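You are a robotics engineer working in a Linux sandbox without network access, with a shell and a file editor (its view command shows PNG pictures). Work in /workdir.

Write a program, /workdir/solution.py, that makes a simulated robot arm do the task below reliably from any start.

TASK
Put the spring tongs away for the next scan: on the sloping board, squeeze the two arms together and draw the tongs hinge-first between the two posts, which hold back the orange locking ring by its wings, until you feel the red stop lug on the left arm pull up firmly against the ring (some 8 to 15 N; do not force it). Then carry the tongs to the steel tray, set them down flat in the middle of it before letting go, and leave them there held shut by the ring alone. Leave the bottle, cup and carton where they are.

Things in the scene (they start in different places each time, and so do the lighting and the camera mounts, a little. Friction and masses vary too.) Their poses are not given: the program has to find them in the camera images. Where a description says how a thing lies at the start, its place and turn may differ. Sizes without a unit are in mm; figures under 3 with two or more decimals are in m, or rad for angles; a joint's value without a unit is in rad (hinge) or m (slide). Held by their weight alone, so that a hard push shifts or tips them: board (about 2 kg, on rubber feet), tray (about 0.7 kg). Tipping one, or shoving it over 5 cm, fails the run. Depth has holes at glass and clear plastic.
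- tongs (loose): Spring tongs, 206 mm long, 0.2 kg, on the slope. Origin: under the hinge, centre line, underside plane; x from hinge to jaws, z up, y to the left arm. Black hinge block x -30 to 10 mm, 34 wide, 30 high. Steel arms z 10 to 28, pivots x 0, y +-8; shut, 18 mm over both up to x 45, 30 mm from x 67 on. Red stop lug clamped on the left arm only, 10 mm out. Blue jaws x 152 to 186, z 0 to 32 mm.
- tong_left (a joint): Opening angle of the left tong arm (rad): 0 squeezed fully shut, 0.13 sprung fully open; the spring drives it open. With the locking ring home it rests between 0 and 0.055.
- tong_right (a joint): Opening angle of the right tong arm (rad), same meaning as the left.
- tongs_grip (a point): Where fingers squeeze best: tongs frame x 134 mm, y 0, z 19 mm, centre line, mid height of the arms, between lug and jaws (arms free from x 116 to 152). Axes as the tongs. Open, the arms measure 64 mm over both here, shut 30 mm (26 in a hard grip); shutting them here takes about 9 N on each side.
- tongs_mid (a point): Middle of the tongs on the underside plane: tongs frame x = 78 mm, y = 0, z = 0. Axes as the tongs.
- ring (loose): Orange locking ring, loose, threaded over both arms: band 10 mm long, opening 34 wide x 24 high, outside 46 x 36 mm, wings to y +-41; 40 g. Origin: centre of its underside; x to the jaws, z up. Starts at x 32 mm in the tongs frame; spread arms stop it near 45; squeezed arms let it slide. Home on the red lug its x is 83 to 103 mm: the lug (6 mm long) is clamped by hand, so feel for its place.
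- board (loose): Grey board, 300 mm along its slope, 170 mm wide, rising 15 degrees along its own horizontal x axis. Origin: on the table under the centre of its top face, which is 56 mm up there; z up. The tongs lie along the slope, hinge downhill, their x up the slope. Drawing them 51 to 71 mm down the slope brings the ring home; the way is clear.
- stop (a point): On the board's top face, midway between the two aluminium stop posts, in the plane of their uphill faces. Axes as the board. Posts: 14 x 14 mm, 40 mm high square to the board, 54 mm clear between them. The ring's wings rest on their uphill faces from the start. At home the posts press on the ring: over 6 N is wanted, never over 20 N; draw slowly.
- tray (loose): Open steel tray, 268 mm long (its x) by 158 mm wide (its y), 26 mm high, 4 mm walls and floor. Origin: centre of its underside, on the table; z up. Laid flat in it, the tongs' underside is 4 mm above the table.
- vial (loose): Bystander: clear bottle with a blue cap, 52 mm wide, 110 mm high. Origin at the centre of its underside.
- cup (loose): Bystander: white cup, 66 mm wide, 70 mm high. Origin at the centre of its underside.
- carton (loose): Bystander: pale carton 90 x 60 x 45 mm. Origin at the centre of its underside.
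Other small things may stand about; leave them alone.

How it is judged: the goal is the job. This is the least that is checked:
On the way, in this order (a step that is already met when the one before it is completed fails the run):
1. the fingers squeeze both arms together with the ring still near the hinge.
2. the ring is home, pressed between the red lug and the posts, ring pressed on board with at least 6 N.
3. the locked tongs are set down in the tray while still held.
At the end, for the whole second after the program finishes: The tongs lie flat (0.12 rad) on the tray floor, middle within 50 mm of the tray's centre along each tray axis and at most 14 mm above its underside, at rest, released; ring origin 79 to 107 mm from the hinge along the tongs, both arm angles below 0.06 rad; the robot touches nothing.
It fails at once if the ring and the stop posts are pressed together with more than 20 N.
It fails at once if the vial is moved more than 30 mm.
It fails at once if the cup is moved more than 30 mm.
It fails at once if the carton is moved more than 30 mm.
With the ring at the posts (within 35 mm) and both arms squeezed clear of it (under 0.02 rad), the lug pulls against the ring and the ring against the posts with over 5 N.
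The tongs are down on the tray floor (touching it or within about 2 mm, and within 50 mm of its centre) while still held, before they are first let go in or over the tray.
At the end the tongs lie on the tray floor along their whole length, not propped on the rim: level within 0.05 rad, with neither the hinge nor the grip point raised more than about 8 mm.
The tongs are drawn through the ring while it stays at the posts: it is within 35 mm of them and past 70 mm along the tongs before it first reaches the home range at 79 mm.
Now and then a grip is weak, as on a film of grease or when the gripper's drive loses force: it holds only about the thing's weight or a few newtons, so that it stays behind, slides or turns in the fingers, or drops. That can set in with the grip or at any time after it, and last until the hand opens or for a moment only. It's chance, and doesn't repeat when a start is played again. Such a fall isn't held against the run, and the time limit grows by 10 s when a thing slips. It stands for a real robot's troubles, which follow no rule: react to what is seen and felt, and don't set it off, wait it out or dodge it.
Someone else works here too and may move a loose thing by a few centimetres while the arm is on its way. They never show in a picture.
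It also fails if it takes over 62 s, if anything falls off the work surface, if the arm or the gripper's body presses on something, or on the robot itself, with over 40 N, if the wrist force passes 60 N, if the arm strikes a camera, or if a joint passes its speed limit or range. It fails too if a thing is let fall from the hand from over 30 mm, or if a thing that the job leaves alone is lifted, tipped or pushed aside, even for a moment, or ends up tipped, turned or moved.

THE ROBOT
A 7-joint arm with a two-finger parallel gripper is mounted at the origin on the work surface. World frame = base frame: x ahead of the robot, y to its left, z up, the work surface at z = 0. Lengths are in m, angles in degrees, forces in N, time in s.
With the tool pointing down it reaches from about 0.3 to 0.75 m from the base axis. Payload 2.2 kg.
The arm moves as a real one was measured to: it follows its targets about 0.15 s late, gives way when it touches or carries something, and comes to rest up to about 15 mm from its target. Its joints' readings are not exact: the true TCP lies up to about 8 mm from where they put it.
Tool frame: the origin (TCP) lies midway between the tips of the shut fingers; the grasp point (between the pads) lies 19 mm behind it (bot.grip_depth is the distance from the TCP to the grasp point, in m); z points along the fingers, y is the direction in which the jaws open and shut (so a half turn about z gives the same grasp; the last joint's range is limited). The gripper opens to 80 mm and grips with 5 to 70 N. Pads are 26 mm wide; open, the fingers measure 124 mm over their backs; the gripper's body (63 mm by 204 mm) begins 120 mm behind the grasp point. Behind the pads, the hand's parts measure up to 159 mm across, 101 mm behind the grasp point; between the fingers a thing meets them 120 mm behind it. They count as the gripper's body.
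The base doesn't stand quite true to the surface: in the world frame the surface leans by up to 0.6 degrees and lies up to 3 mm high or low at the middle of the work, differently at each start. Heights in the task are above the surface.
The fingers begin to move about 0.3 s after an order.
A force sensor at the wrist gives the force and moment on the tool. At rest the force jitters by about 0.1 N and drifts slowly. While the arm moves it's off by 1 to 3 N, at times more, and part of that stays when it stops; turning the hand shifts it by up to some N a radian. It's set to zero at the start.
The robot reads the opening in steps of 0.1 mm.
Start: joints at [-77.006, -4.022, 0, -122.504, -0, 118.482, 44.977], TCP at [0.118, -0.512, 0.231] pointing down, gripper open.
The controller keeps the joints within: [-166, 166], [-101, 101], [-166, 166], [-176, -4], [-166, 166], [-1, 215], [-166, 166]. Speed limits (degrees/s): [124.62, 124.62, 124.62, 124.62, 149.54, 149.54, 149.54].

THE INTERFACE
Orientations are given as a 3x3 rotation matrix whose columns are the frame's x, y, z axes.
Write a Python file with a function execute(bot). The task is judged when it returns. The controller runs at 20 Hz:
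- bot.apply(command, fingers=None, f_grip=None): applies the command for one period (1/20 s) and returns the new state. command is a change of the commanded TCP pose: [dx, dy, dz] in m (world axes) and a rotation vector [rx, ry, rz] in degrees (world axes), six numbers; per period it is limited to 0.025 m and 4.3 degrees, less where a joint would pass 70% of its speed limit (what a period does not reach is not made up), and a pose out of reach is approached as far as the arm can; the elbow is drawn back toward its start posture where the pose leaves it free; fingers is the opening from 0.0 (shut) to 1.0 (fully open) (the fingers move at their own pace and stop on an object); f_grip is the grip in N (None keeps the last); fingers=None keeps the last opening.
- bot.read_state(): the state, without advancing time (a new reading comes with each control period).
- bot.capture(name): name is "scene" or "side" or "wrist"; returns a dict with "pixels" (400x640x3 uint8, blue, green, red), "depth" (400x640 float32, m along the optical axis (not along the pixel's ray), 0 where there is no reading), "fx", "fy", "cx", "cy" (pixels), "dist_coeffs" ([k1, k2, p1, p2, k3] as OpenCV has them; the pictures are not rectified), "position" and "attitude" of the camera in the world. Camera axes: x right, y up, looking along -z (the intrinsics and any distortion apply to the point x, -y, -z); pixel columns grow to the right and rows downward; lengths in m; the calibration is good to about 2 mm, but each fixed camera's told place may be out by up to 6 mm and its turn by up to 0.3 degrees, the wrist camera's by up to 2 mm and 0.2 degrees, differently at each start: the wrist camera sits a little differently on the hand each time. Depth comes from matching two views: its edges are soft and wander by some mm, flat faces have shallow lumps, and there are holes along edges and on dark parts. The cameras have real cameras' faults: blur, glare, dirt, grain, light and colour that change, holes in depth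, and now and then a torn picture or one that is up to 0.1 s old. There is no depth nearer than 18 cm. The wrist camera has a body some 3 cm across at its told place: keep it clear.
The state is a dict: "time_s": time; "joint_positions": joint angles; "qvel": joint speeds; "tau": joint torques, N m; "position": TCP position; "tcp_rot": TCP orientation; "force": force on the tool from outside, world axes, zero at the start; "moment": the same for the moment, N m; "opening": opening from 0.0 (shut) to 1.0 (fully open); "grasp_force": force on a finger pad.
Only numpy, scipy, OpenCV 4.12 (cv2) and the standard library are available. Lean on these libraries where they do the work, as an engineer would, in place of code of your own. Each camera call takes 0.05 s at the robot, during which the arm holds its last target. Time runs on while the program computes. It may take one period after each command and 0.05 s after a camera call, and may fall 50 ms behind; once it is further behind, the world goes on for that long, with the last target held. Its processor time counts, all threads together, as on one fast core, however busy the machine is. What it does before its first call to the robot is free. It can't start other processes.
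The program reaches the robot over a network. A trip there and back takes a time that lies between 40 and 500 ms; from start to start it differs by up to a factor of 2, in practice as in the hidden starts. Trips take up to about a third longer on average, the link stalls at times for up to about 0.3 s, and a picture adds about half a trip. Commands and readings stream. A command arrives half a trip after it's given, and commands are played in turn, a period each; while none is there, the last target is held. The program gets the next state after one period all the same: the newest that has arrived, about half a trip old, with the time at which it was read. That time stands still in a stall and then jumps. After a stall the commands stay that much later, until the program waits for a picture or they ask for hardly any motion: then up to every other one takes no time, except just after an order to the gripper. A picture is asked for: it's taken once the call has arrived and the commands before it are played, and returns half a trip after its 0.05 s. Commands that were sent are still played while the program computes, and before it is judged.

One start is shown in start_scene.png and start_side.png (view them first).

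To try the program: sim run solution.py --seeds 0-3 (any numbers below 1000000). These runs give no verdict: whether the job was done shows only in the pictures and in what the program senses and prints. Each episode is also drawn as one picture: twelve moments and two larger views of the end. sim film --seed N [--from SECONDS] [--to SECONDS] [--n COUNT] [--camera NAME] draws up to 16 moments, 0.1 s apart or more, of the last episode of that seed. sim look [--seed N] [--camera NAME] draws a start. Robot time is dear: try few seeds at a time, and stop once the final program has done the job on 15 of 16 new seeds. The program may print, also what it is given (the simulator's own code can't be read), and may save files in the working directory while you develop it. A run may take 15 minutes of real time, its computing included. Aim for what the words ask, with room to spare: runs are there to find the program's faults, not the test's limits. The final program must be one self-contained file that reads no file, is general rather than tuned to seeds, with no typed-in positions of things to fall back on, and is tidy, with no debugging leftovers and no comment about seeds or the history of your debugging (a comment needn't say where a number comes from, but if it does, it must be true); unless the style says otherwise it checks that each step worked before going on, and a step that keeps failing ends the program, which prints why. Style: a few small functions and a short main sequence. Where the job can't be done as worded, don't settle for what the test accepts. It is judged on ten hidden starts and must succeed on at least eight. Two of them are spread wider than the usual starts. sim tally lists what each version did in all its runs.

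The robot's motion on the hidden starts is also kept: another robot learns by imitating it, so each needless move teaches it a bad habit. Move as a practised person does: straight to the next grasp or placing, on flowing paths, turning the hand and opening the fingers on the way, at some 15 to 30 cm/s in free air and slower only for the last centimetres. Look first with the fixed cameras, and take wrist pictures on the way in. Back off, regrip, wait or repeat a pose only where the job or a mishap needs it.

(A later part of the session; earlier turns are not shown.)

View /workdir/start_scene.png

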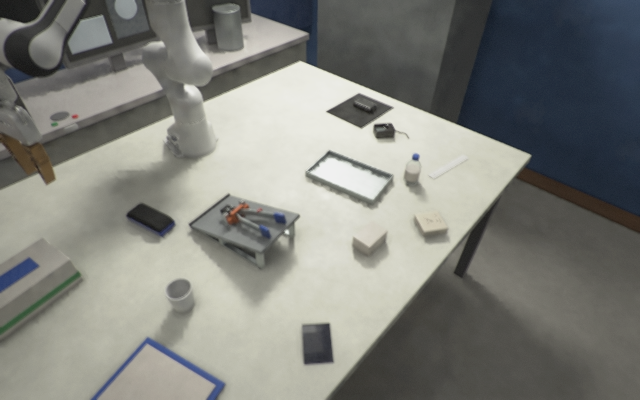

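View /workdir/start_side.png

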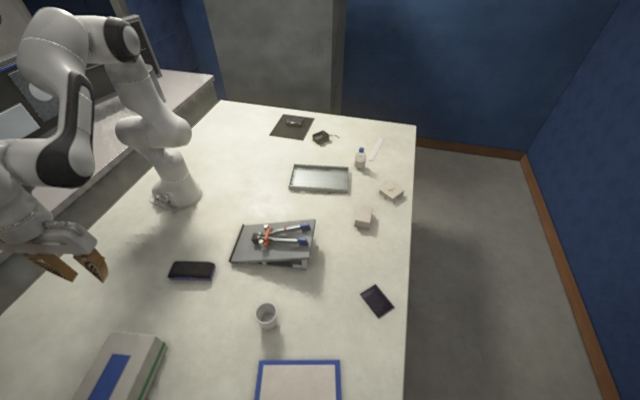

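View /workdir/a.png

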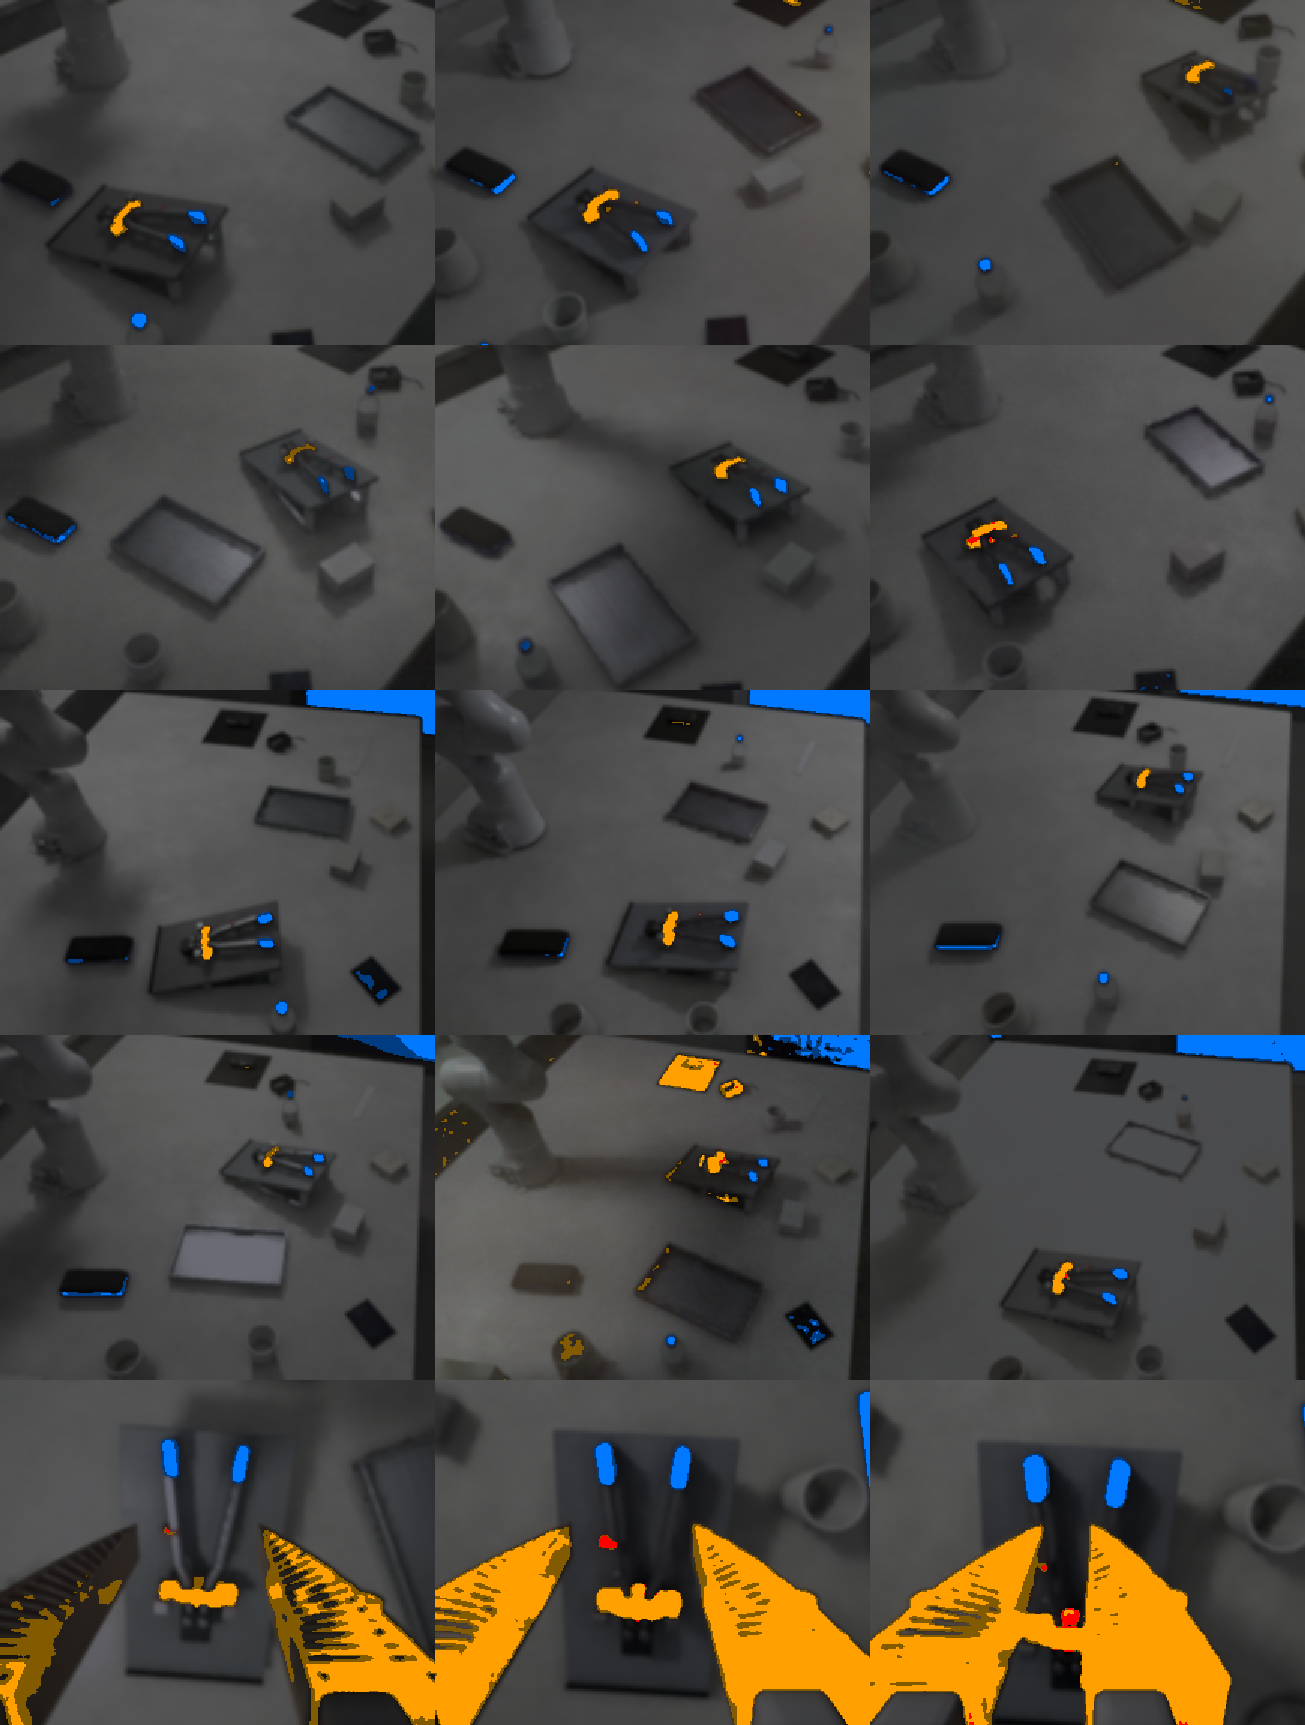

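```bash
cd /workdir; cat > solution.py <<'E'
"""Lock the spring tongs with their ring at the posts, then lay them in the tray.

Frames are 4x4 matrices in the world; lengths are in m, forces in N.
"""
from collections import deque, namedtuple

import cv2
import numpy as np
from scipy import ndimage
from scipy.spatial.transform import Rotation

# Tongs frame: under the hinge, x to the jaws, z up.
GRIP_X, MID_X, JAW_X = 0.134, 0.078, 0.169
JAW_TOP, RING_TOP = 0.032, 0.036
RING_HOME = (0.083, 0.103)
TIP_CLEARANCE = 0.006
TRAY_SIZE, TRAY_FLOOR = (0.268, 0.158), 0.004

DT = 0.05
FAST, NEAR, SLOW = 0.26, 0.09, 0.025
HOVER, CARRY_HEIGHT = 0.06, 0.14
GRIP_FORCE, PULL_FORCE = 60.0, 11.5
ATTEMPTS = 4

CELL = 0.004
AREA = np.array([[0.15, -0.6], [0.95, 0.6]])

Tongs = namedtuple("Tongs", "frame ring_x")


class Mishap(Exception):
    """A step did not have the effect it should."""


# ---------------------------------------------------------------- frames

def frame(position=(0, 0, 0), yaw=0.0, rise=0.0):
    """Frame at `position` whose x axis heads along `yaw` and rises by `rise`."""
    f = np.eye(4)
    f[:3, :3] = Rotation.from_euler("ZY", [yaw, -rise]).as_matrix()
    f[:3, 3] = position
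    return f


def shift(x=0.0, y=0.0, z=0.0):
    return frame((x, y, z))


def heading(f):
    return np.arctan2(f[1, 0], f[0, 0])


def slope(f):
    return np.arcsin(f[2, 0])


def local(f, points):
    return (points - f[:3, 3]) @ f[:3, :3]


def apart(a, b):
    return np.linalg.norm(a[:3, 3] - b[:3, 3])


GRASP = shift(GRIP_X, 0, TIP_CLEARANCE) @ np.diag([1.0, -1, -1, 1])


# ---------------------------------------------------------------- seeing

def fit_plane(points, tolerances):
    """(a, b, c) of z = a x + b y + c, from points ever closer to it, starting at z = 0."""
    basis = np.c_[points[:, :2], np.ones(len(points))]
    plane = np.zeros(3)
    for tolerance in tolerances:
        near = abs(points[:, 2] - basis @ plane) < tolerance
        plane = np.linalg.lstsq(basis[near], points[near, 2], rcond=None)[0]
    return plane, near.mean()


def in_area(points):
    return ((points[:, :2] > AREA[0]) & (points[:, :2] < AREA[1])).all(1)


class View:
    """A picture as one ray, 3D point, height and colour score per pixel."""

    def __init__(self, picture):
        depth = picture["depth"]
        lens = np.array([[picture["fx"], 0, picture["cx"]], [0, picture["fy"], picture["cy"]], [0, 0, 1]])
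        xy = cv2.initInverseRectificationMap(lens, np.array(picture["dist_coeffs"], float), None, np.eye(3),
                                             depth.shape[::-1], cv2.CV_32FC2)[0].reshape(-1, 2)
        self.eye = np.array(picture["position"])
        self.rays = np.c_[xy[:, 0], -xy[:, 1], -np.ones(len(xy))] @ np.array(picture["attitude"]).T
        self.points = self.eye + self.rays * depth.reshape(-1, 1)
        self.has_depth = depth.ravel() > 0
        self.usable = self.has_depth & in_area(self.points)
        self.table, _ = fit_plane(self.points[self.usable][::11], (0.03, 0.012, 0.006, 0.004))
        self.height = self.points[:, 2] - self.points[:, :2] @ self.table[:2] - self.table[2]
        colour = cv2.GaussianBlur(picture["pixels"], (0, 0), 0.8).reshape(-1, 3).astype(np.float32)
        colour /= np.median(colour[self.usable & (abs(self.height) < 0.01)][::11], axis=0) + 1
        blue, green, red = colour.T
        self.orange = (red - np.maximum(blue, (blue + green) / 2)) / (blue + green + red + 0.6)
        self.blue = (blue - np.maximum(red, (red + green) / 2)) / (blue + green + red + 0.6)
        self.clear = np.ones(len(xy), bool)

    def mask_fingers(self, hand, gap):
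        """Mark the pixels whose rays run into a finger."""
        eye, rays = local(hand, self.eye), self.rays @ hand[:3, :3]
        for face in (-0.015, 0.015):
            reach = (face - eye[0]) / np.minimum(rays[:, 0], -1e-6)
            y, z = eye[1] + reach * rays[:, 1], eye[2] + reach * rays[:, 2]
            self.clear &= (z > 0.003) | (abs(y) < gap / 2 - 0.002) | (abs(y) > gap / 2 + 0.008 - 0.25 * z)
        self.usable &= self.clear


def top_view(views, value, low, high):
    """Mean of value(view) per table cell, over the points between two heights."""
    shape = np.ceil((AREA[1] - AREA[0]) / CELL).astype(int)
    total, count = np.zeros(shape.prod()), np.zeros(shape.prod())
    for view in views:
        keep = view.usable & (view.height > low) & (view.height < high)
        cell = np.ravel_multi_index(((view.points[keep, :2] - AREA[0]) / CELL).astype(int).T, shape)
        total += np.bincount(cell, value(view)[keep], len(total))
        count += np.bincount(cell, minlength=len(total))
    blur = lambda a: ndimage.gaussian_filter(a.reshape(shape), 1.0)
    return blur(total) / (blur(count) + 0.1)


def sample(grid, xy):
    return ndimage.map_coordinates(grid, np.moveaxis((xy - AREA[0]) / CELL - 0.5, -1, 0), order=1)


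def peaks(grid, count):
    cells = np.argwhere((grid == ndimage.maximum_filter(grid, 9)) & (grid > 0))
    return AREA[0] + (cells[np.argsort(-grid[tuple(cells.T)])[:count]] + 0.5) * CELL


def find_tray(views, guess=None):
    """Tray frame, by matching its rim; its x axis points away from the robot."""
    rim = top_view(views, lambda v: (v.height > 0.013) - 1.5 * (v.height > 0.035), -0.02, 0.2)
    rim = np.pad(rim.astype(np.float32), 45)
    x, y = np.mgrid[-45:46, -45:46] * CELL
    if guess is None:
        yaws, first, last = np.radians(np.arange(-90, 90, 4)), np.zeros(2, int), np.array(rim.shape)
    else:
        cell = ((guess[:2, 3] - AREA[0]) / CELL).astype(int)
        yaws, first, last = heading(guess) + np.radians(np.arange(-24, 25, 2)), np.maximum(cell - 20, 0), cell + 111
    best = (0.0,)
    for yaw in yaws:
        along, across = x * np.cos(yaw) + y * np.sin(yaw), y * np.cos(yaw) - x * np.sin(yaw)
        outside = np.maximum(abs(along) - TRAY_SIZE[0] / 2, abs(across) - TRAY_SIZE[1] / 2) + 0.002
        wall, floor = np.exp(-(outside / 0.005) ** 2), (outside < -0.015) & (outside > -0.035)
        kernel = (wall / wall.sum() - np.where(floor, 1 / floor.sum(), 0)).astype(np.float32)
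        score = cv2.matchTemplate(rim[first[0]:last[0], first[1]:last[1]], kernel, cv2.TM_CCORR)
        if score.max() > best[0]:
            best = score.max(), yaw, first + np.unravel_index(score.argmax(), score.shape)
    print("tray score", best[0])
    if best[0] < 0.15:
        raise Mishap("the tray is not to be seen")
    centre = AREA[0] + (best[2] + 0.5) * CELL
    return frame([*centre, views[0].table @ [*centre, 1] if guess is not None else 0.0], best[1])


def top_of(views, colour, xy, radius):
    """Height above the table of the most strongly coloured surface near xy."""
    z, score = [], []
    for view in views:
        near = view.usable & (view.height > 0.012) & (view.height < 0.17)
        near[near] = np.linalg.norm(view.points[near, :2] - xy, axis=1) < radius
        z.append(view.height[near])
        score.append(getattr(view, colour)[near])
    z, score = np.concatenate(z), np.concatenate(score)
    return np.percentile(z[score > 0.5 * score.max()], 75)


def find_tongs(views):
    """Rough pose: a bar of orange with two blue jaws square to it."""
    orange, blue = (top_view(views, lambda v: getattr(v, c), 0.015, 0.16).clip(0) for c in ("orange", "blue"))
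    blue = ndimage.gaussian_filter(blue, 1.0)
    yaw, reach, side = (a.ravel() for a in np.meshgrid(
        np.radians(np.arange(0, 360, 4)), np.arange(0.06, 0.156, 0.005), np.arange(-0.016, 0.017, 0.004)))
    ahead, left = np.c_[np.cos(yaw), np.sin(yaw)], np.c_[-np.sin(yaw), np.cos(yaw)]
    spread = np.interp(reach, [0.10, 0.125], [0.014, 0.030])[:, None] * left
    best = (0.0,)
    for peak in peaks(ndimage.gaussian_filter(orange, 3.0), 5):
        ring = peak + side[:, None] * left
        jaws = ring + reach[:, None] * ahead
        bar = np.mean([sample(orange, ring + y * left) ** 0.5 for y in np.linspace(-0.034, 0.034, 7)], axis=0)
        score = bar * (sample(blue, jaws + spread) * sample(blue, jaws - spread)) ** 0.25
        i = score.argmax()
        if score[i] > best[0]:
            best = score[i], yaw[i], ring[i], jaws[i]
    print("tongs score", best[0])
    if best[0] < 0.02:
        raise Mishap("the tongs are not to be seen")
    _, yaw, ring, jaws = best
    ring_z, jaw_z = top_of(views, "orange", ring, 0.025), top_of(views, "blue", jaws, 0.04)
    reach = np.linalg.norm(jaws - ring)
    rise = np.arctan2(jaw_z - JAW_TOP - ring_z + RING_TOP, reach)
    return Tongs(frame([*jaws, jaw_z], yaw, rise) @ shift(-JAW_X, 0, -JAW_TOP), JAW_X - reach / np.cos(rise))


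def face_centre(view, colour, f, top, x_range, half_width):
    """Centre, in frame f, of the coloured face that lies in the plane z = top."""
    eye, rays = local(f, view.eye), view.rays @ f[:3, :3]
    xy = eye[:2] + rays[:, :2] * ((top - eye[2]) / np.minimum(rays[:, 2], -1e-6))[:, None]
    keep = view.clear & (xy[:, 0] > x_range[0]) & (xy[:, 0] < x_range[1]) & (abs(xy[:, 1]) < half_width)
    keep[keep] = ~view.has_depth[keep] | (abs(local(f, view.points[keep])[:, 2] - top) < 0.006)
    score = getattr(view, colour)[keep]
    peak = np.sort(score)[-20] if len(score) > 20 else 0.0
    if peak < 0.05:
        raise Mishap(f"no {colour} part where the tongs should be")
    face = xy[keep][score > 0.5 * peak]
    return np.percentile(face, [5, 95], axis=0).mean(0)


def measure_tongs(view):
    """Exact pose of the lying tongs from a wrist picture."""
    f, ring_x = find_tongs([view])
    f[2, 3] += view.table @ [*f[:2, 3], 1]
    around = local(f, view.points[view.usable])
    around = around[(abs(around[:, 0] - MID_X) < 0.11) & (abs(around[:, 1]) < 0.065)]
    (a, b, c), share = fit_plane(around, (0.012, 0.006, 0.003, 0.002))
    print("support", a, b, c, share)
    if share > 0.4:
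        f = f @ frame((0, 0, c), rise=np.arctan(a))
        f[:3, :3] = f[:3, :3] @ Rotation.from_euler("X", np.arctan(b)).as_matrix()
    jaws = face_centre(view, "blue", f, JAW_TOP, (JAW_X - 0.035, JAW_X + 0.035), 0.055)
    ring = face_centre(view, "orange", f, RING_TOP, (ring_x - 0.02, ring_x + 0.02), 0.04)
    dx, dy = jaws - ring
    return Tongs(f @ frame([*jaws, 0], np.arctan2(dy, dx)) @ shift(-JAW_X), JAW_X - np.hypot(dx, dy))


def measure_held(view, hand):
    """How far the held tongs have slid in the fingers, and where their ring is."""
    f = hand @ np.linalg.inv(GRASP)
    slid = face_centre(view, "blue", f, JAW_TOP, (GRIP_X, 0.24), 0.03)[0] - JAW_X
    ring_x = face_centre(view, "orange", f, RING_TOP, (0.0, GRIP_X), 0.012)[0] - slid
    return slid, ring_x


# ---------------------------------------------------------------- moving

def twist(a, b):
    """Translation and rotation vector from frame a to frame b, in world axes."""
    return np.r_[b[:3, 3] - a[:3, 3], Rotation.from_matrix(b[:3, :3] @ a[:3, :3].T).as_rotvec()]


def moved(f, step):
    g = f.copy()
    g[:3, 3] += step[:3]
    g[:3, :3] = Rotation.from_rotvec(step[3:]).as_matrix() @ f[:3, :3]
    return g


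class Arm:
    """Streams a goal pose to the robot and trims away the arm's standing error."""

    TRIM_LIMIT = np.array([0.018] * 3 + [0.06] * 3)

    def __init__(self, bot):
        self.bot = bot
        self.state = bot.read_state()
        self.goal = self.sent = self.hand
        self.goals = deque([self.goal] * 8, maxlen=8)
        self.forces = deque([self.state["force"]], maxlen=3)
        self.trim = np.zeros(6)
        self.fingers, self.fresh = 1.0, True

    @property
    def hand(self):
        f = shift(*self.state["position"])
        f[:3, :3] = self.state["tcp_rot"]
        return f

    @property
    def gap(self):
        return 0.08 * self.state["opening"]

    @property
    def force(self):
        return np.mean(self.forces, axis=0)

    def step(self, goal=None, pressing=None):
        """One period. The error along the way, or along `pressing`, is left untrimmed."""
        self.goal = self.goal if goal is None else goal
        self.goals.append(self.goal)
        error = twist(self.hand, self.goals[2])
        speed = twist(self.goals[0], self.goals[4]) / (4 * DT)
        if self.fresh and np.linalg.norm(speed[:3]) < 0.12:
            for part, rest in ((slice(0, 3), 0.012), (slice(3, 6), 0.02)):
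                error[part] -= speed[part] * (speed[part] @ error[part]) / (speed[part] @ speed[part] + rest ** 2)
            if pressing is not None:
                error[:3] -= pressing * (pressing @ error[:3])
            self.trim = np.clip(self.trim + 2.0 * DT * error, -self.TRIM_LIMIT, self.TRIM_LIMIT)
        target = moved(self.goal, self.trim)
        change = twist(self.sent, target)
        state = self.bot.apply(np.r_[change[:3], np.degrees(change[3:])], fingers=self.fingers, f_grip=GRIP_FORCE)
        self.sent, self.fresh, self.state = target, state["time_s"] > self.state["time_s"], state
        self.forces.append(state["force"])

    def follow(self, legs, blend=0.5):
        """Run through (frame, speed) legs with rounded corners, yielding after each period."""
        start, corners, times = self.goal, [np.zeros(6)], [0.0]
        for f, speed in legs:
            corners.append(twist(start, f))
            leg = corners[-1] - corners[-2]
            times.append(times[-1] + max(np.linalg.norm(leg[:3]) / speed, np.linalg.norm(leg[3:]) / 0.9, DT))
        clock = np.arange(DT - blend / 2, times[-1] + blend / 2 + DT, DT)
        window = np.hanning(round(blend / DT) + 1)
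        path = np.array([np.interp(clock, times, c) for c in np.transpose(corners)]).T
        for point in ndimage.convolve1d(path, window / window.sum(), axis=0, mode="nearest"):
            self.step(moved(start, point))
            yield

    def move(self, legs, blend=0.5):
        for _ in self.follow(legs, blend):
            pass

    def wait(self, done, seconds, pressing=None):
        for _ in range(round(seconds / DT)):
            if done():
                return True
            self.step(pressing=pressing)
        return done()

    def stay(self):
        """Make the present pose the goal and let go of any push."""
        self.goal, self.trim = self.hand, np.zeros(6)
        self.trim[3:] = twist(self.goal, self.sent)[3:]
        self.goals.extend([self.goal] * 8)

    def look(self, pressing=None):
        """A wrist picture, taken once the hand is nearly still."""
        self.wait(lambda: np.abs(self.state["qvel"][1::2]).max() < 6.0, 0.5, pressing)
        picture = self.bot.capture("wrist")
        self.state = self.bot.read_state()
        self.goals.extend([self.goal] * 8)
        view = View(picture)
        view.mask_fingers(self.hand, self.gap)
        return view


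# ---------------------------------------------------------------- the job

def above(f, height):
    return f @ shift(z=height) @ GRASP


def survey(arm):
    return [View(arm.bot.capture(name)) for name in ("scene", "side")]


def approach(arm, tongs):
    """Bring the open hand over the tongs and measure them from there."""
    legs = [(above(tongs.frame, HOVER + 0.04), FAST)]
    for _ in range(3):
        arm.move(legs + [(above(tongs.frame, HOVER), 2 * NEAR)], blend=0.7)
        seen = measure_tongs(arm.look())
        print("seen", arm.state["time_s"], twist(tongs.frame @ GRASP, seen.frame @ GRASP).round(4), seen.ring_x)
        if apart(seen.frame @ GRASP, tongs.frame @ GRASP) < 0.025:
            return seen
        tongs, legs = seen, []
    raise Mishap("the tongs are not where they were seen")


def squeeze(arm, tongs):
    """Go down astride the arms and squeeze them shut."""
    rest = arm.force
    for _ in arm.follow([(above(tongs.frame, 0.038), NEAR), (above(tongs.frame, 0.0), 0.06)], blend=0.4):
        if (arm.force - rest) @ tongs.frame[:3, 2] > 7:
            raise Mishap("a finger met something on the way down")
    arm.wait(lambda: np.abs(local(arm.goal, arm.hand[:3, 3])).max() < 0.002, 1.0)
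    print("at grasp", arm.state["time_s"], local(tongs.frame, arm.hand[:3, 3]).round(4))
    arm.fingers = 0.0
    arm.wait(lambda: arm.gap < 0.031 and arm.state["grasp_force"] > 0.6 * GRIP_FORCE, 1.8)
    print("gripped", arm.state["time_s"], arm.gap, arm.state["grasp_force"], local(tongs.frame, arm.hand[:3, 3]).round(4))
    check_grip(arm)


def check_grip(arm):
    if not 0.020 < arm.gap < 0.032:
        raise Mishap(f"the arms are not squeezed between the fingers (gap {arm.gap * 1000:.0f} mm)")


def draw(arm, tongs):
    """Draw the tongs down the slope until the lug pulls firmly on the ring."""
    uphill = tongs.frame[:3, 0]
    free, limit = RING_HOME[0] - tongs.ring_x - 0.005, RING_HOME[1] - tongs.ring_x + 0.008
    line, sliding, drawn, speed = above(tongs.frame, 0.002), [arm.force @ uphill], 0.0, 0.0
    for _ in range(round(12 / DT)):
        travel = -local(line, arm.hand[:3, 3])[0]
        if travel < free:
            sliding.append(arm.force @ uphill)
        pull = arm.force @ uphill - np.median(sliding[-15:])
        if pull > PULL_FORCE - 1.0:
            print("pulled", arm.state["time_s"], pull, travel, drawn)
            return
        check_grip(arm)
        if travel > limit:
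            break
        feeling = 0.012 * np.clip((PULL_FORCE + 2 - pull) / PULL_FORCE, 0, 1) * arm.fresh
        speed = min(speed + 0.008, feeling + np.clip(3 * (free - drawn), 0, 0.03))
        drawn += speed * DT
        arm.step(line @ shift(-drawn), pressing=uphill)
    raise Mishap("the lug did not pull up against the ring")


def check_held(arm, view):
    slid, ring_x = measure_held(view, arm.hand)
    print("held", arm.state["time_s"], slid, ring_x)
    if abs(slid) > 0.008:
        raise Mishap("the tongs have slipped in the fingers")
    if ring_x < RING_HOME[0] - 0.003:
        raise Mishap("the ring is not home")


def carry(arm, tray):
    """Lift the tongs clear, levelling them so that the ring stays home, and take them over the tray."""
    arm.stay()
    held = arm.goal @ np.linalg.inv(GRASP)
    ring = held @ shift(np.mean(RING_HOME), 0, 0.05)
    level = frame(ring[:3, 3], heading(held), -0.03) @ shift(-np.mean(RING_HOME)) @ GRASP
    over = above(tray @ shift(-MID_X), CARRY_HEIGHT)
    high = shift(z=max(over[2, 3] - level[2, 3], 0.01)) @ level
    for _ in arm.follow([(level, NEAR), (high, 2 * NEAR), (over, FAST), (shift(z=-0.06) @ over, 2 * NEAR)], blend=0.7):
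        check_grip(arm)


def set_down(arm, tray):
    """Lower the tongs until the tray floor bears them."""
    place, up = tray @ shift(-MID_X, 0, TRAY_FLOOR), np.array([0.0, 0.0, 1.0])
    hanging = arm.force[2]
    for _ in arm.follow([(above(place, 0.045), NEAR), (above(place, 0.010), NEAR), (above(place, -0.018), SLOW)], 0.4):
        check_grip(arm)
        if arm.force[2] - hanging > 4.0:
            break
    else:
        raise Mishap("the tongs did not meet the tray floor")
    height = local(place, arm.hand[:3, 3])[2] - TIP_CLEARANCE
    print("touch", arm.state["time_s"], height, local(place, arm.hand[:3, 3]))
    if height > 0.010:
        raise Mishap("the tongs met something above the tray floor")


def let_go(arm, gap):
    """Open the fingers and rise clear."""
    arm.stay()
    arm.fingers = gap / 0.08
    arm.wait(lambda: arm.gap > min(gap - 0.004, 0.07), 1.2)
    arm.move([(arm.goal @ shift(z=-HOVER - 0.01), 2 * NEAR)])


def execute(bot):
    arm = Arm(bot)
    views = survey(arm)
    tongs, tray = find_tongs(views), find_tray(views)
    tongs = approach(arm, tongs)
    squeeze(arm, tongs)
    draw(arm, tongs)
    check_held(arm, arm.look(tongs.frame[:3, 0]))
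    carry(arm, tray)
    view = arm.look()
    check_held(arm, view)
    new = find_tray([view], tray)
    print("tray moved", twist(tray, new).round(4))
    tray = new
    set_down(arm, tray)
    let_go(arm, 0.056)
    tongs = measure_tongs(arm.look())
    print("end", local(tray, (tongs.frame @ shift(MID_X))[:3, 3]), tongs.ring_x, tongs.frame[2, :3])
E
cat > t1.py <<'E'
import pickle,glob,time,numpy as np
import solution as S
np.set_printoptions(precision=4,suppress=True,linewidth=200)
def hand(s):
    f=S.shift(*s['position']); f[:3,:3]=s['tcp_rot']; return f
def show(t): return (t.frame@S.GRASP)[:3,3],np.degrees([S.heading(t.frame),S.slope(t.frame)]),round(t.ring_x,4)
if __name__=='__main__':
  for f in sorted(glob.glob('data/p*.pkl')):
    d=pickle.load(open(f,'rb')); t=time.process_time()
    V=[S.View(d[n]) for n in('scene','side')]; t1=time.process_time()
    print(f,*show(S.find_tongs(V))); t2=time.process_time(); tr=S.find_tray(V); print(tr[:3,3],np.degrees(S.heading(tr)), t1-t,t2-t1,time.process_time()-t2)
  for f in sorted(glob.glob('data/ex1*')):
    d=pickle.load(open(f,'rb'))
    for n,i,s,c in d['pics'][2:7]:
        t=time.process_time();v=S.View(c); v.mask_fingers(hand(s),s['opening']*.08); print(f,*show(S.measure_tongs(v)),time.process_time()-t)
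E
OMP_NUM_THREADS=1 OPENBLAS_NUM_THREADS=1 python3 t1.py
```

```text
tongs score 0.08726511799846534
data/p0_917.pkl [ 0.5988 -0.2679  0.0819] [16.     14.5471] 0.0295
tray score 0.513982
[ 0.532 -0.25   0.   ] 26.0 0.385277106 0.13149944999999996 0.15533317999999996
tongs score 0.11119526310529347
data/p1_918.pkl [ 0.6453 -0.2429  0.0815] [ 4.     14.5734] 0.0347
tray score 0.5531841
[ 0.584 -0.214  0.   ] 13.999999999999998 0.41627203 0.14676061099999993 0.1716389610000002
tongs score 0.08209995984231618
data/p2_921.pkl [0.6297 0.2397 0.0778] [-12.      12.3208] 0.0308
tray score 0.4060657
[ 0.636 -0.13   0.   ] -13.999999999999998 0.28390708100000017 0.13426052900000007 0.16799976099999991
tongs score 0.06851368842031244
data/p3_916.pkl [0.6431 0.0998 0.08  ] [-16.      13.1834] 0.0252
tray score 0.44442758
[ 0.512 -0.178  0.   ] 9.999999999999998 0.2776206889999999 0.13448083000000022 0.16380747000000007
tongs score 0.10132059474562548
data/p4_1544.pkl [0.6425 0.0915 0.0773] [-12.      13.8042] 0.03
tray score 0.44951886
[0.576 0.142 0.   ] 9.999999999999998 0.27716326 0.1364447499999999 0.16212696999999965
tongs score 0.09862443445149376
data/p5_1547.pkl [ 0.5436 -0.281   0.0805] [-8.     13.3131] 0.0303
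tray score 0.5040343
[ 0.484 -0.25   0.   ] 2.0 0.29690442999999966 0.1391349799999997 0.16557062000000045
tongs score 0.11856509942903129
support -0.0011536383872911692 -0.007795328874778985 0.0003000121613714775 0.6485851970838996
data/ex1_0994.pkl [0.6451 0.0911 0.0914] [-15.7986  15.358 ] 0.0347 0.35029062
tongs score 0.11338999869434296
support -0.00422897437834461 -0.006330542623759357 -1.6635730291508777e-06 0.6414579717332011
data/ex1_0994.pkl [0.6456 0.091  0.0917] [-16.1656  15.3986] 0.0345 0.36403944899999985
tongs score 0.11863337726428098
support -0.004149690538556059 -0.0054860079588324225 0.0003187545609187317 0.6416506717850288
data/ex1_0994.pkl [0.6451 0.0911 0.0918] [-13.6452  15.3641] 0.0349 0.3792132810000002
tongs score 0.12128644771809238
support -0.004444497728064991 -0.004944419965935226 0.00026656393980796413 0.6413545891896991
data/ex1_0994.pkl [0.6454 0.0916 0.0919] [-14.5019  15.3625] 0.0345 0.35967106699999984
tongs score 0.12512500651361175
support -0.00410986911448967 -0.0038858183139362833 -0.0001686818016566412 0.6321979906885568
data/ex1_0994.pkl [0.6453 0.0918 0.0919] [-13.0889  15.3394] 0.0346 0.36691991
tongs score 0.14962226429387318
support -0.006642752787677046 -0.01444460977598951 0.0005213698742253647 0.6398563734290844
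data/ex1_9900.pkl [ 0.6422 -0.2543  0.0857] [ 4.7378 15.2032] 0.0353 0.36871393900000005
tongs score 0.17600617310144803
support -0.007064168132650356 -0.01488485982090107 0.0004573883528275046 0.628827012725211
data/ex1_9900.pkl [ 0.6418 -0.254   0.0856] [ 4.2691 15.1663] 0.035 0.34664859599999964
tongs score 0.17223033512893404
support -0.007600433589843533 -0.014032183844216905 0.0012425452830654073 0.6369187411930484
data/ex1_9900.pkl [ 0.6428 -0.2534  0.086 ] [ 4.1605 15.243 ] 0.0351 0.3604189879999993
tongs score 0.1564606220844853
support -0.010207487228101334 -0.013340524259888199 0.001381203255606249 0.6432799442896936
data/ex1_9900.pkl [ 0.6432 -0.253   0.086 ] [ 4.4213 15.239 ] 0.0352 0.3439446779999997
tongs score 0.17470031234329336
support -0.009052337855548622 -0.012490807374618341 0.0008471393754740843 0.6207031555868765
data/ex1_9900.pkl [ 0.6437 -0.2539  0.0861] [ 6.6687 15.1964] 0.0352 0.3540974309999996
```

```bash
cd /workdir; cat > t2.py <<'E'
from t1 import *
import cv2
ims=[]
for f in sorted(glob.glob('data/ex1*')):
    d=pickle.load(open(f,'rb'))
    for n,i,s,c in [d['pics'][k] for k in (3,4,5,6)]:
        v=S.View(c); v.mask_fingers(hand(s),s['opening']*.08); t=S.measure_tongs(v)
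        L=S.local(t.frame,v.points[v.usable])*1000; o=v.orange[v.usable]; b=v.blue[v.usable]
        im=np.zeros((960,330,3),np.uint8)
        m=(L[:,2]>15)&(L[:,2]<50)
        col=cv2.applyColorMap(np.clip((L[m,2]-15)/28*255,0,255).astype(np.uint8),cv2.COLORMAP_TURBO)[:,0]
        for p,k,oo,bb in zip(L[m],col,o[m],b[m]):
            cv2.circle(im,(int(165-p[1]*3.6),int(800-p[0]*4)),2,k.tolist(),-1)
            if max(oo,bb)>0.08: cv2.circle(im,(int(165-p[1]*3.6),int(800-p[0]*4)),0,(255,255,255),-1)
        for x in(-30,0,27,37,152,186): cv2.line(im,(0,800-4*x),(330,800-4*x),(128,128,128))
        cv2.line(im,(165,0),(165,960),(128,128,128))
        ims.append(im)
cv2.imwrite('a.png',np.hstack([ims[k] for k in (1,2,3,5,7)]))
E
python3 t2.py >/dev/null
```

View /workdir/a.png

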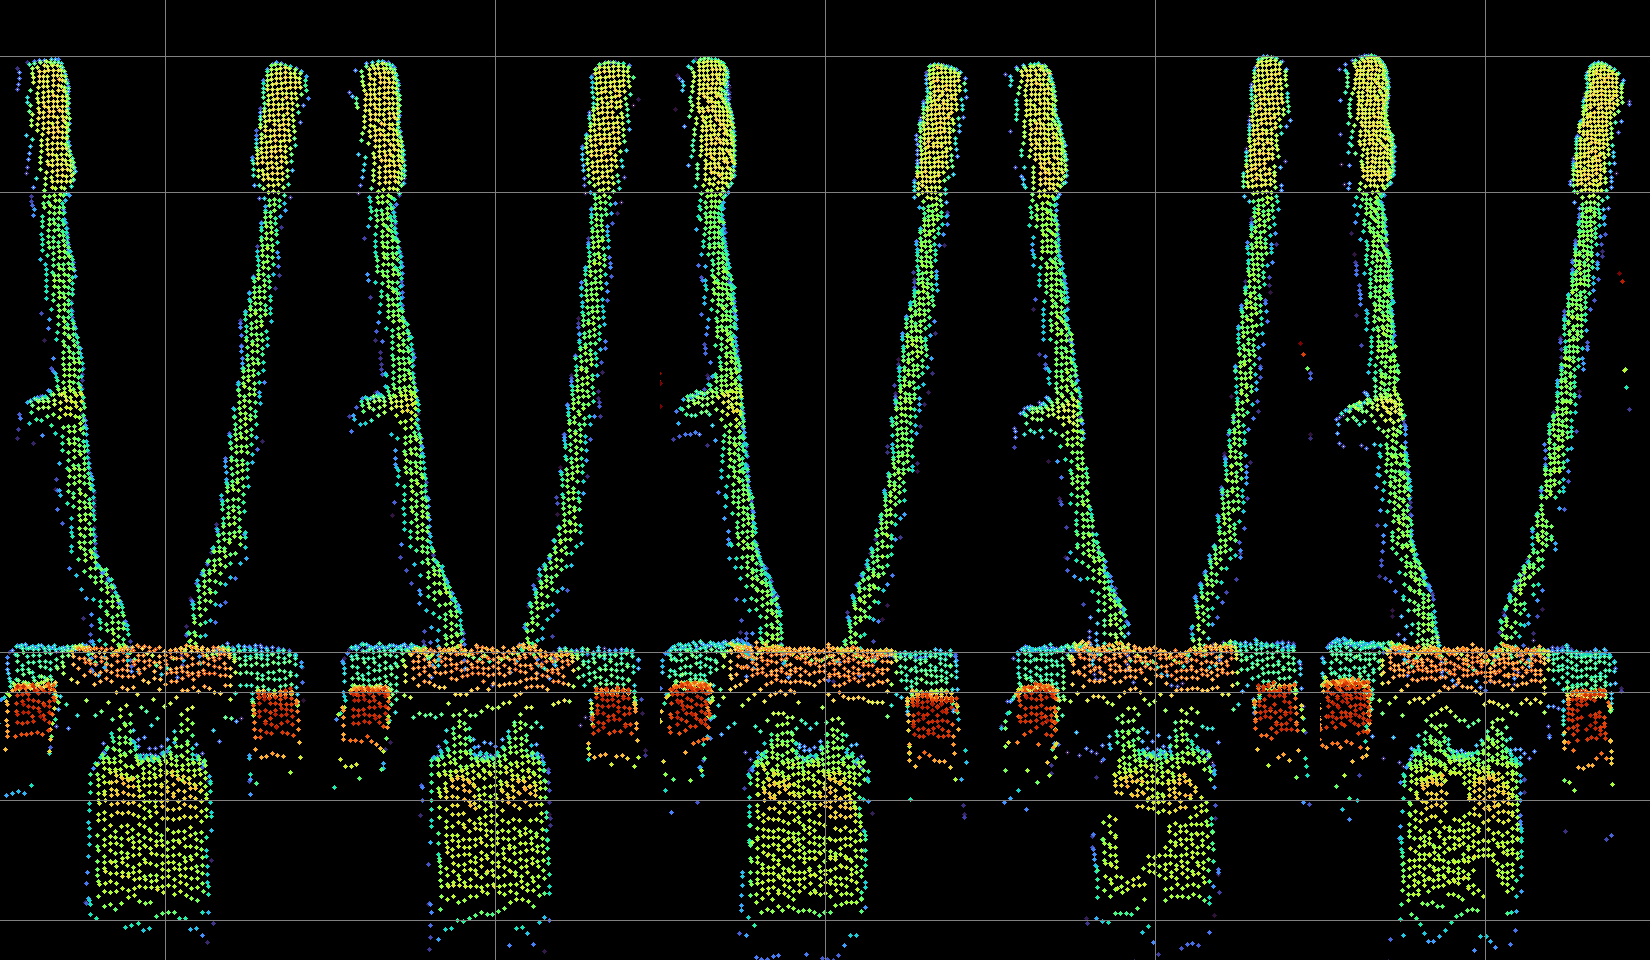

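```bash
cd /workdir; python3 - <<'E'
s=open('solution.py').read()
a=s.index('def in_area'); b=s.index('def sample(')
s=s[:a]+'''class View:
    """A picture as one ray, 3D point, height above the table and colour score per pixel."""

    def __init__(self, picture, columns=slice(None)):
        lens = np.array([[picture["fx"], 0, picture["cx"]], [0, picture["fy"], picture["cy"]], [0, 0, 1]])
        xy, _ = cv2.initInverseRectificationMap(lens, np.array(picture["dist_coeffs"], float), None, np.eye(3),
                                                picture["depth"].shape[::-1], cv2.CV_32FC2)
        depth = picture["depth"][:, columns].ravel()
        self.eye = np.float32(picture["position"])
        self.rays = cv2.transform(xy[:, columns], np.array(picture["attitude"]) * [1, -1, -1]).reshape(-1, 3)
        self.points = self.eye + self.rays * depth[:, None]
        x, y, z = self.points.T
        self.has_depth, self.clear = depth > 0, np.ones(len(depth), bool)
        self.usable = self.has_depth & (x > AREA[0, 0]) & (x < AREA[1, 0]) & (y > AREA[0, 1]) & (y < AREA[1, 1])
        self.table, _ = fit_plane(self.points[::23][self.usable[::23]], (0.03, 0.012, 0.006, 0.004))
        self.height = z - self.points[:, :2] @ np.float32(self.table[:2]) - self.table[2]
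        colour = np.float32(cv2.GaussianBlur(picture["pixels"][:, columns], (0, 0), 0.8)).reshape(-1, 3)
        white = np.median(colour[self.usable & (abs(self.height) < 0.01)][::23], axis=0) + 1
        blue, green, red = colour.T / white[:, None]
        light = blue + green + red + 0.6
        self.orange = (red - np.maximum(blue, (blue + green) / 2)) / light
        self.blue = (blue - np.maximum(red, (red + green) / 2)) / light

    def mask_fingers(self, hand, gap):
        """Mark the pixels whose rays run into a finger."""
        eye, rays = np.float32(local(hand, self.eye)), self.rays @ np.float32(hand[:3, :3])
        for face in (-0.015, 0.015):
            reach = (face - eye[0]) / np.minimum(rays[:, 0], -1e-6)
            beside, z = abs(eye[1] + reach * rays[:, 1]) - np.float32(gap / 2), eye[2] + reach * rays[:, 2]
            self.clear &= (z > 0.003) | (beside < -0.002) | (beside > 0.008 - 0.25 * z)
        self.usable &= self.clear


def top_view(views, values, low, high):
    """Maps over the table of each of values(view), averaged over the points between two heights."""
    shape = np.ceil((AREA[1] - AREA[0]) / CELL).astype(int) + 1
    sums = 0
    for view in views:
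        keep = view.usable & (view.height > low) & (view.height < high)
        cell = np.ravel_multi_index(((view.points[keep, :2] - AREA[0]) / CELL).astype(int).T, shape)
        sums = sums + np.float32([np.bincount(cell, v[keep], shape.prod()) for v in (keep, *values(view))])
    count, *totals = (cv2.GaussianBlur(s.reshape(shape), (0, 0), 1.0) for s in sums)
    return [total / (count + 0.1) for total in totals]


'''+s[b:]
a=s.index('def find_tray'); b=s.index('def top_of')
s=s[:a]+'''def find_tray(views, guess=None):
    """Tray frame, from a rim of the right size with nothing raised just inside or outside it."""
    maps = top_view(views, lambda v: ((v.height > 0.013) & (v.height < 0.035), v.height > 0.013), -0.02, 0.2)
    yaws, first, last = np.radians(np.arange(-90, 90, 4)), (0, 0), (None, None)
    if guess is not None:
        cell = ((guess[:2, 3] - AREA[0]) / CELL).astype(int)
        yaws, first, last = heading(guess) + np.radians(np.arange(-24, 25, 2)), np.maximum(cell - 65, 0), cell + 66
    maps = cv2.merge(maps)[first[0]:last[0], first[1]:last[1]]
    x, y = np.mgrid[-44:45, -44:45] * CELL
    best = (0.0,)
    for yaw in yaws:
        along, across = x * np.cos(yaw) + y * np.sin(yaw), y * np.cos(yaw) - x * np.sin(yaw)
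        outside = np.maximum(abs(along) - TRAY_SIZE[0] / 2, abs(across) - TRAY_SIZE[1] / 2) + 0.002
        wall, flat = np.exp(-(outside / 0.005) ** 2), abs(abs(outside) - 0.018) < 0.005
        score = cv2.matchTemplate(maps, np.float32(cv2.merge([wall / wall.sum(), flat / -flat.sum()])), cv2.TM_CCORR)
        if score.max() > best[0]:
            best = score.max(), yaw, np.add(first, np.unravel_index(score.argmax(), score.shape))
    print("tray score", best[0])
    if best[0] < 0.15:
        raise Mishap("the tray is not to be seen")
    centre = AREA[0] + (best[2] + 44.5) * CELL
    return frame([*centre, views[0].table @ [*centre, 1] if guess is not None else 0.0], best[1])


'''+s[b:]
s=s.replace('''    orange, blue = (top_view(views, lambda v: getattr(v, c), 0.015, 0.16).clip(0) for c in ("orange", "blue"))
''','''    orange, blue = np.clip(top_view(views, lambda v: (v.orange, v.blue), 0.015, 0.16), 0, None)
''')
s=s.replace('''    ring = face_centre(view, "orange", f, RING_TOP, (ring_x - 0.02, ring_x + 0.02), 0.04)
''','''    ring = face_centre(view, "orange", f, RING_TOP, (ring_x - 0.02, ring_x + 0.02), 0.035)
    ring += face_centre(view, "orange", f @ shift(*ring), RING_TOP, (-0.008, 0.008), 0.025)
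''')
s=s.replace("- top) < 0.006)","- top) < 0.004)").replace("[5, 95]","[12, 88]")
s=s.replace("eye, rays = local(f, view.eye), view.rays @ f[:3, :3]","eye, rays = np.float32(local(f, view.eye)), view.rays @ np.float32(f[:3, :3])")
s=s.replace("view = View(picture)\n","view = View(picture, slice(160, 480))\n")
s=s.replace("[[0.15, -0.6], [0.95, 0.6]]","[[0.1, -0.65], [1.0, 0.65]]")
open('solution.py','w').write(s)
E
sed -i 's/v=S.View(c); v.mask/v=S.View(c,slice(160,480)); v.mask/' t1.py; sed -i 's/^import solution as S/import cv2; cv2.setNumThreads(1)\nimport solution as S/' t1.py
OMP_NUM_THREADS=1 OPENBLAS_NUM_THREADS=1 python3 t1.py | grep -v -e support -e "tongs score"; OMP_NUM_THREADS=1 OPENBLAS_NUM_THREADS=1 python3 -m cProfile -s tottime t1.py | grep -A22 tottime
```

```text
data/p0_917.pkl [ 0.5993 -0.2656  0.082 ] [12.    14.594] 0.0295
tray score 0.45385402
[0.618 0.232 0.   ] -2.0 0.3192952400000001 0.13977746999999985 0.52302227
data/p1_918.pkl [ 0.6455 -0.2448  0.0814] [ 4.     14.5757] 0.0347
tray score 0.42847744
[0.538 0.216 0.   ] -9.999999999999998 0.3090005699999998 0.13949704000000018 0.4355615500000001
data/p2_921.pkl [0.6272 0.2387 0.0777] [-12.      13.0331] 0.0356
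tray score 0.38595766
[ 0.634 -0.128  0.   ] -13.999999999999998 0.23112440000000012 0.12920868000000008 0.47208422799999994
data/p3_916.pkl [0.6404 0.0991 0.0793] [-16.      13.3512] 0.0302
tray score 0.42582133
[ 0.51  -0.176  0.   ] 9.999999999999998 0.2150815100000001 0.12632403100000023 0.4680947400000002
data/p4_1544.pkl [0.6406 0.0895 0.0773] [-12.      13.9813] 0.0299
tray score 0.44464612
[ 0.598 -0.26   0.   ] -9.999999999999998 0.21703271900000054 0.12998741999999996 0.46665833799999934
data/p5_1547.pkl [ 0.5409 -0.2824  0.0803] [-8.     13.9034] 0.0351
tray score 0.43765366
[0.538 0.276 0.   ] -13.999999999999998 0.21455979000000003 0.12545027100000006 0.4591157800000003
data/ex1_0994.pkl [0.6451 0.0909 0.0914] [-15.4907  15.356 ] 0.0349 0.25464773900000015
data/ex1_0994.pkl [0.6453 0.0904 0.0917] [-15.1395  15.3916] 0.0346 0.21397917
data/ex1_0994.pkl [0.6454 0.0917 0.0918] [-14.829   15.3871] 0.0344 0.19344585900000055
data/ex1_0994.pkl [0.6457 0.0916 0.0919] [-14.5844  15.3639] 0.034 0.21181191899999963
data/ex1_0994.pkl [0.6456 0.0926 0.0919] [-15.0579  15.3627] 0.0346 0.2611010890000003
data/ex1_9900.pkl [ 0.6424 -0.2539  0.0857] [ 4.5108 15.2151] 0.0348 0.25484123000000025
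data/ex1_9900.pkl [ 0.6419 -0.2541  0.0857] [ 4.5197 15.1667] 0.035 0.2460366400000007
data/ex1_9900.pkl [ 0.643  -0.2534  0.086 ] [ 4.2185 15.2398] 0.0346 0.18256544900000016
data/ex1_9900.pkl [ 0.6432 -0.2529  0.086 ] [ 4.5042 15.2409] 0.0343 0.17919580000000046
data/ex1_9900.pkl [ 0.6437 -0.2528  0.0861] [ 4.4661 15.2395] 0.0346 0.18187267000000062
   ncalls  tottime  percall  cumtime  percall filename:lineno(function)
      270    2.262    0.008    2.262    0.008 {matchTemplate}
       22    1.748    0.079    1.748    0.079 {initInverseRectificationMap}
      720    0.840    0.001    0.840    0.001 {built-in method scipy.ndimage._nd_image.geometric_transform}
       22    0.376    0.017    2.319    0.105 solution.py:83(__init__)
      720    0.187    0.000    1.092    0.002 solution.py:125(sample)
       30    0.182    0.006    0.200    0.007 solution.py:197(face_centre)
       22    0.153    0.007    0.183    0.008 solution.py:113(top_view)
       16    0.131    0.008    1.580    0.099 solution.py:170(find_tongs)
        6    0.099    0.016    2.506    0.418 solution.py:134(find_tray)
       32    0.095    0.003    0.131    0.004 solution.py:158(top_of)
       22    0.094    0.004    0.094    0.004 {transform}
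    67/64    0.077    0.001    0.082    0.001 {built-in method _imp.create_dynamic}
      380    0.073    0.000    0.073    0.000 {built-in method marshal.loads}
       64    0.070    0.001    0.070    0.001 {built-in method scipy.ndimage._nd_image.correlate1d}
     1666    0.051    0.000    0.051    0.000 {method 'reduce' of 'numpy.ufunc' objects}
       88    0.049    0.001    0.049    0.001 {GaussianBlur}
        8    0.045    0.006    0.045    0.006 {built-in method _pickle.load}
       10    0.039    0.004    1.187    0.119 solution.py:211(measure_tongs)
      128    0.035    0.000    0.040    0.000 _linalg.py:2442(lstsq)
       32    0.033    0.001    0.083    0.003 solution.py:70(fit_plane)
      240    0.026    0.000    0.026    0.000 {built-in method builtins.eval}
       10    0.026    0.003    0.027    0.003 solution.py:103(mask_fingers)
```

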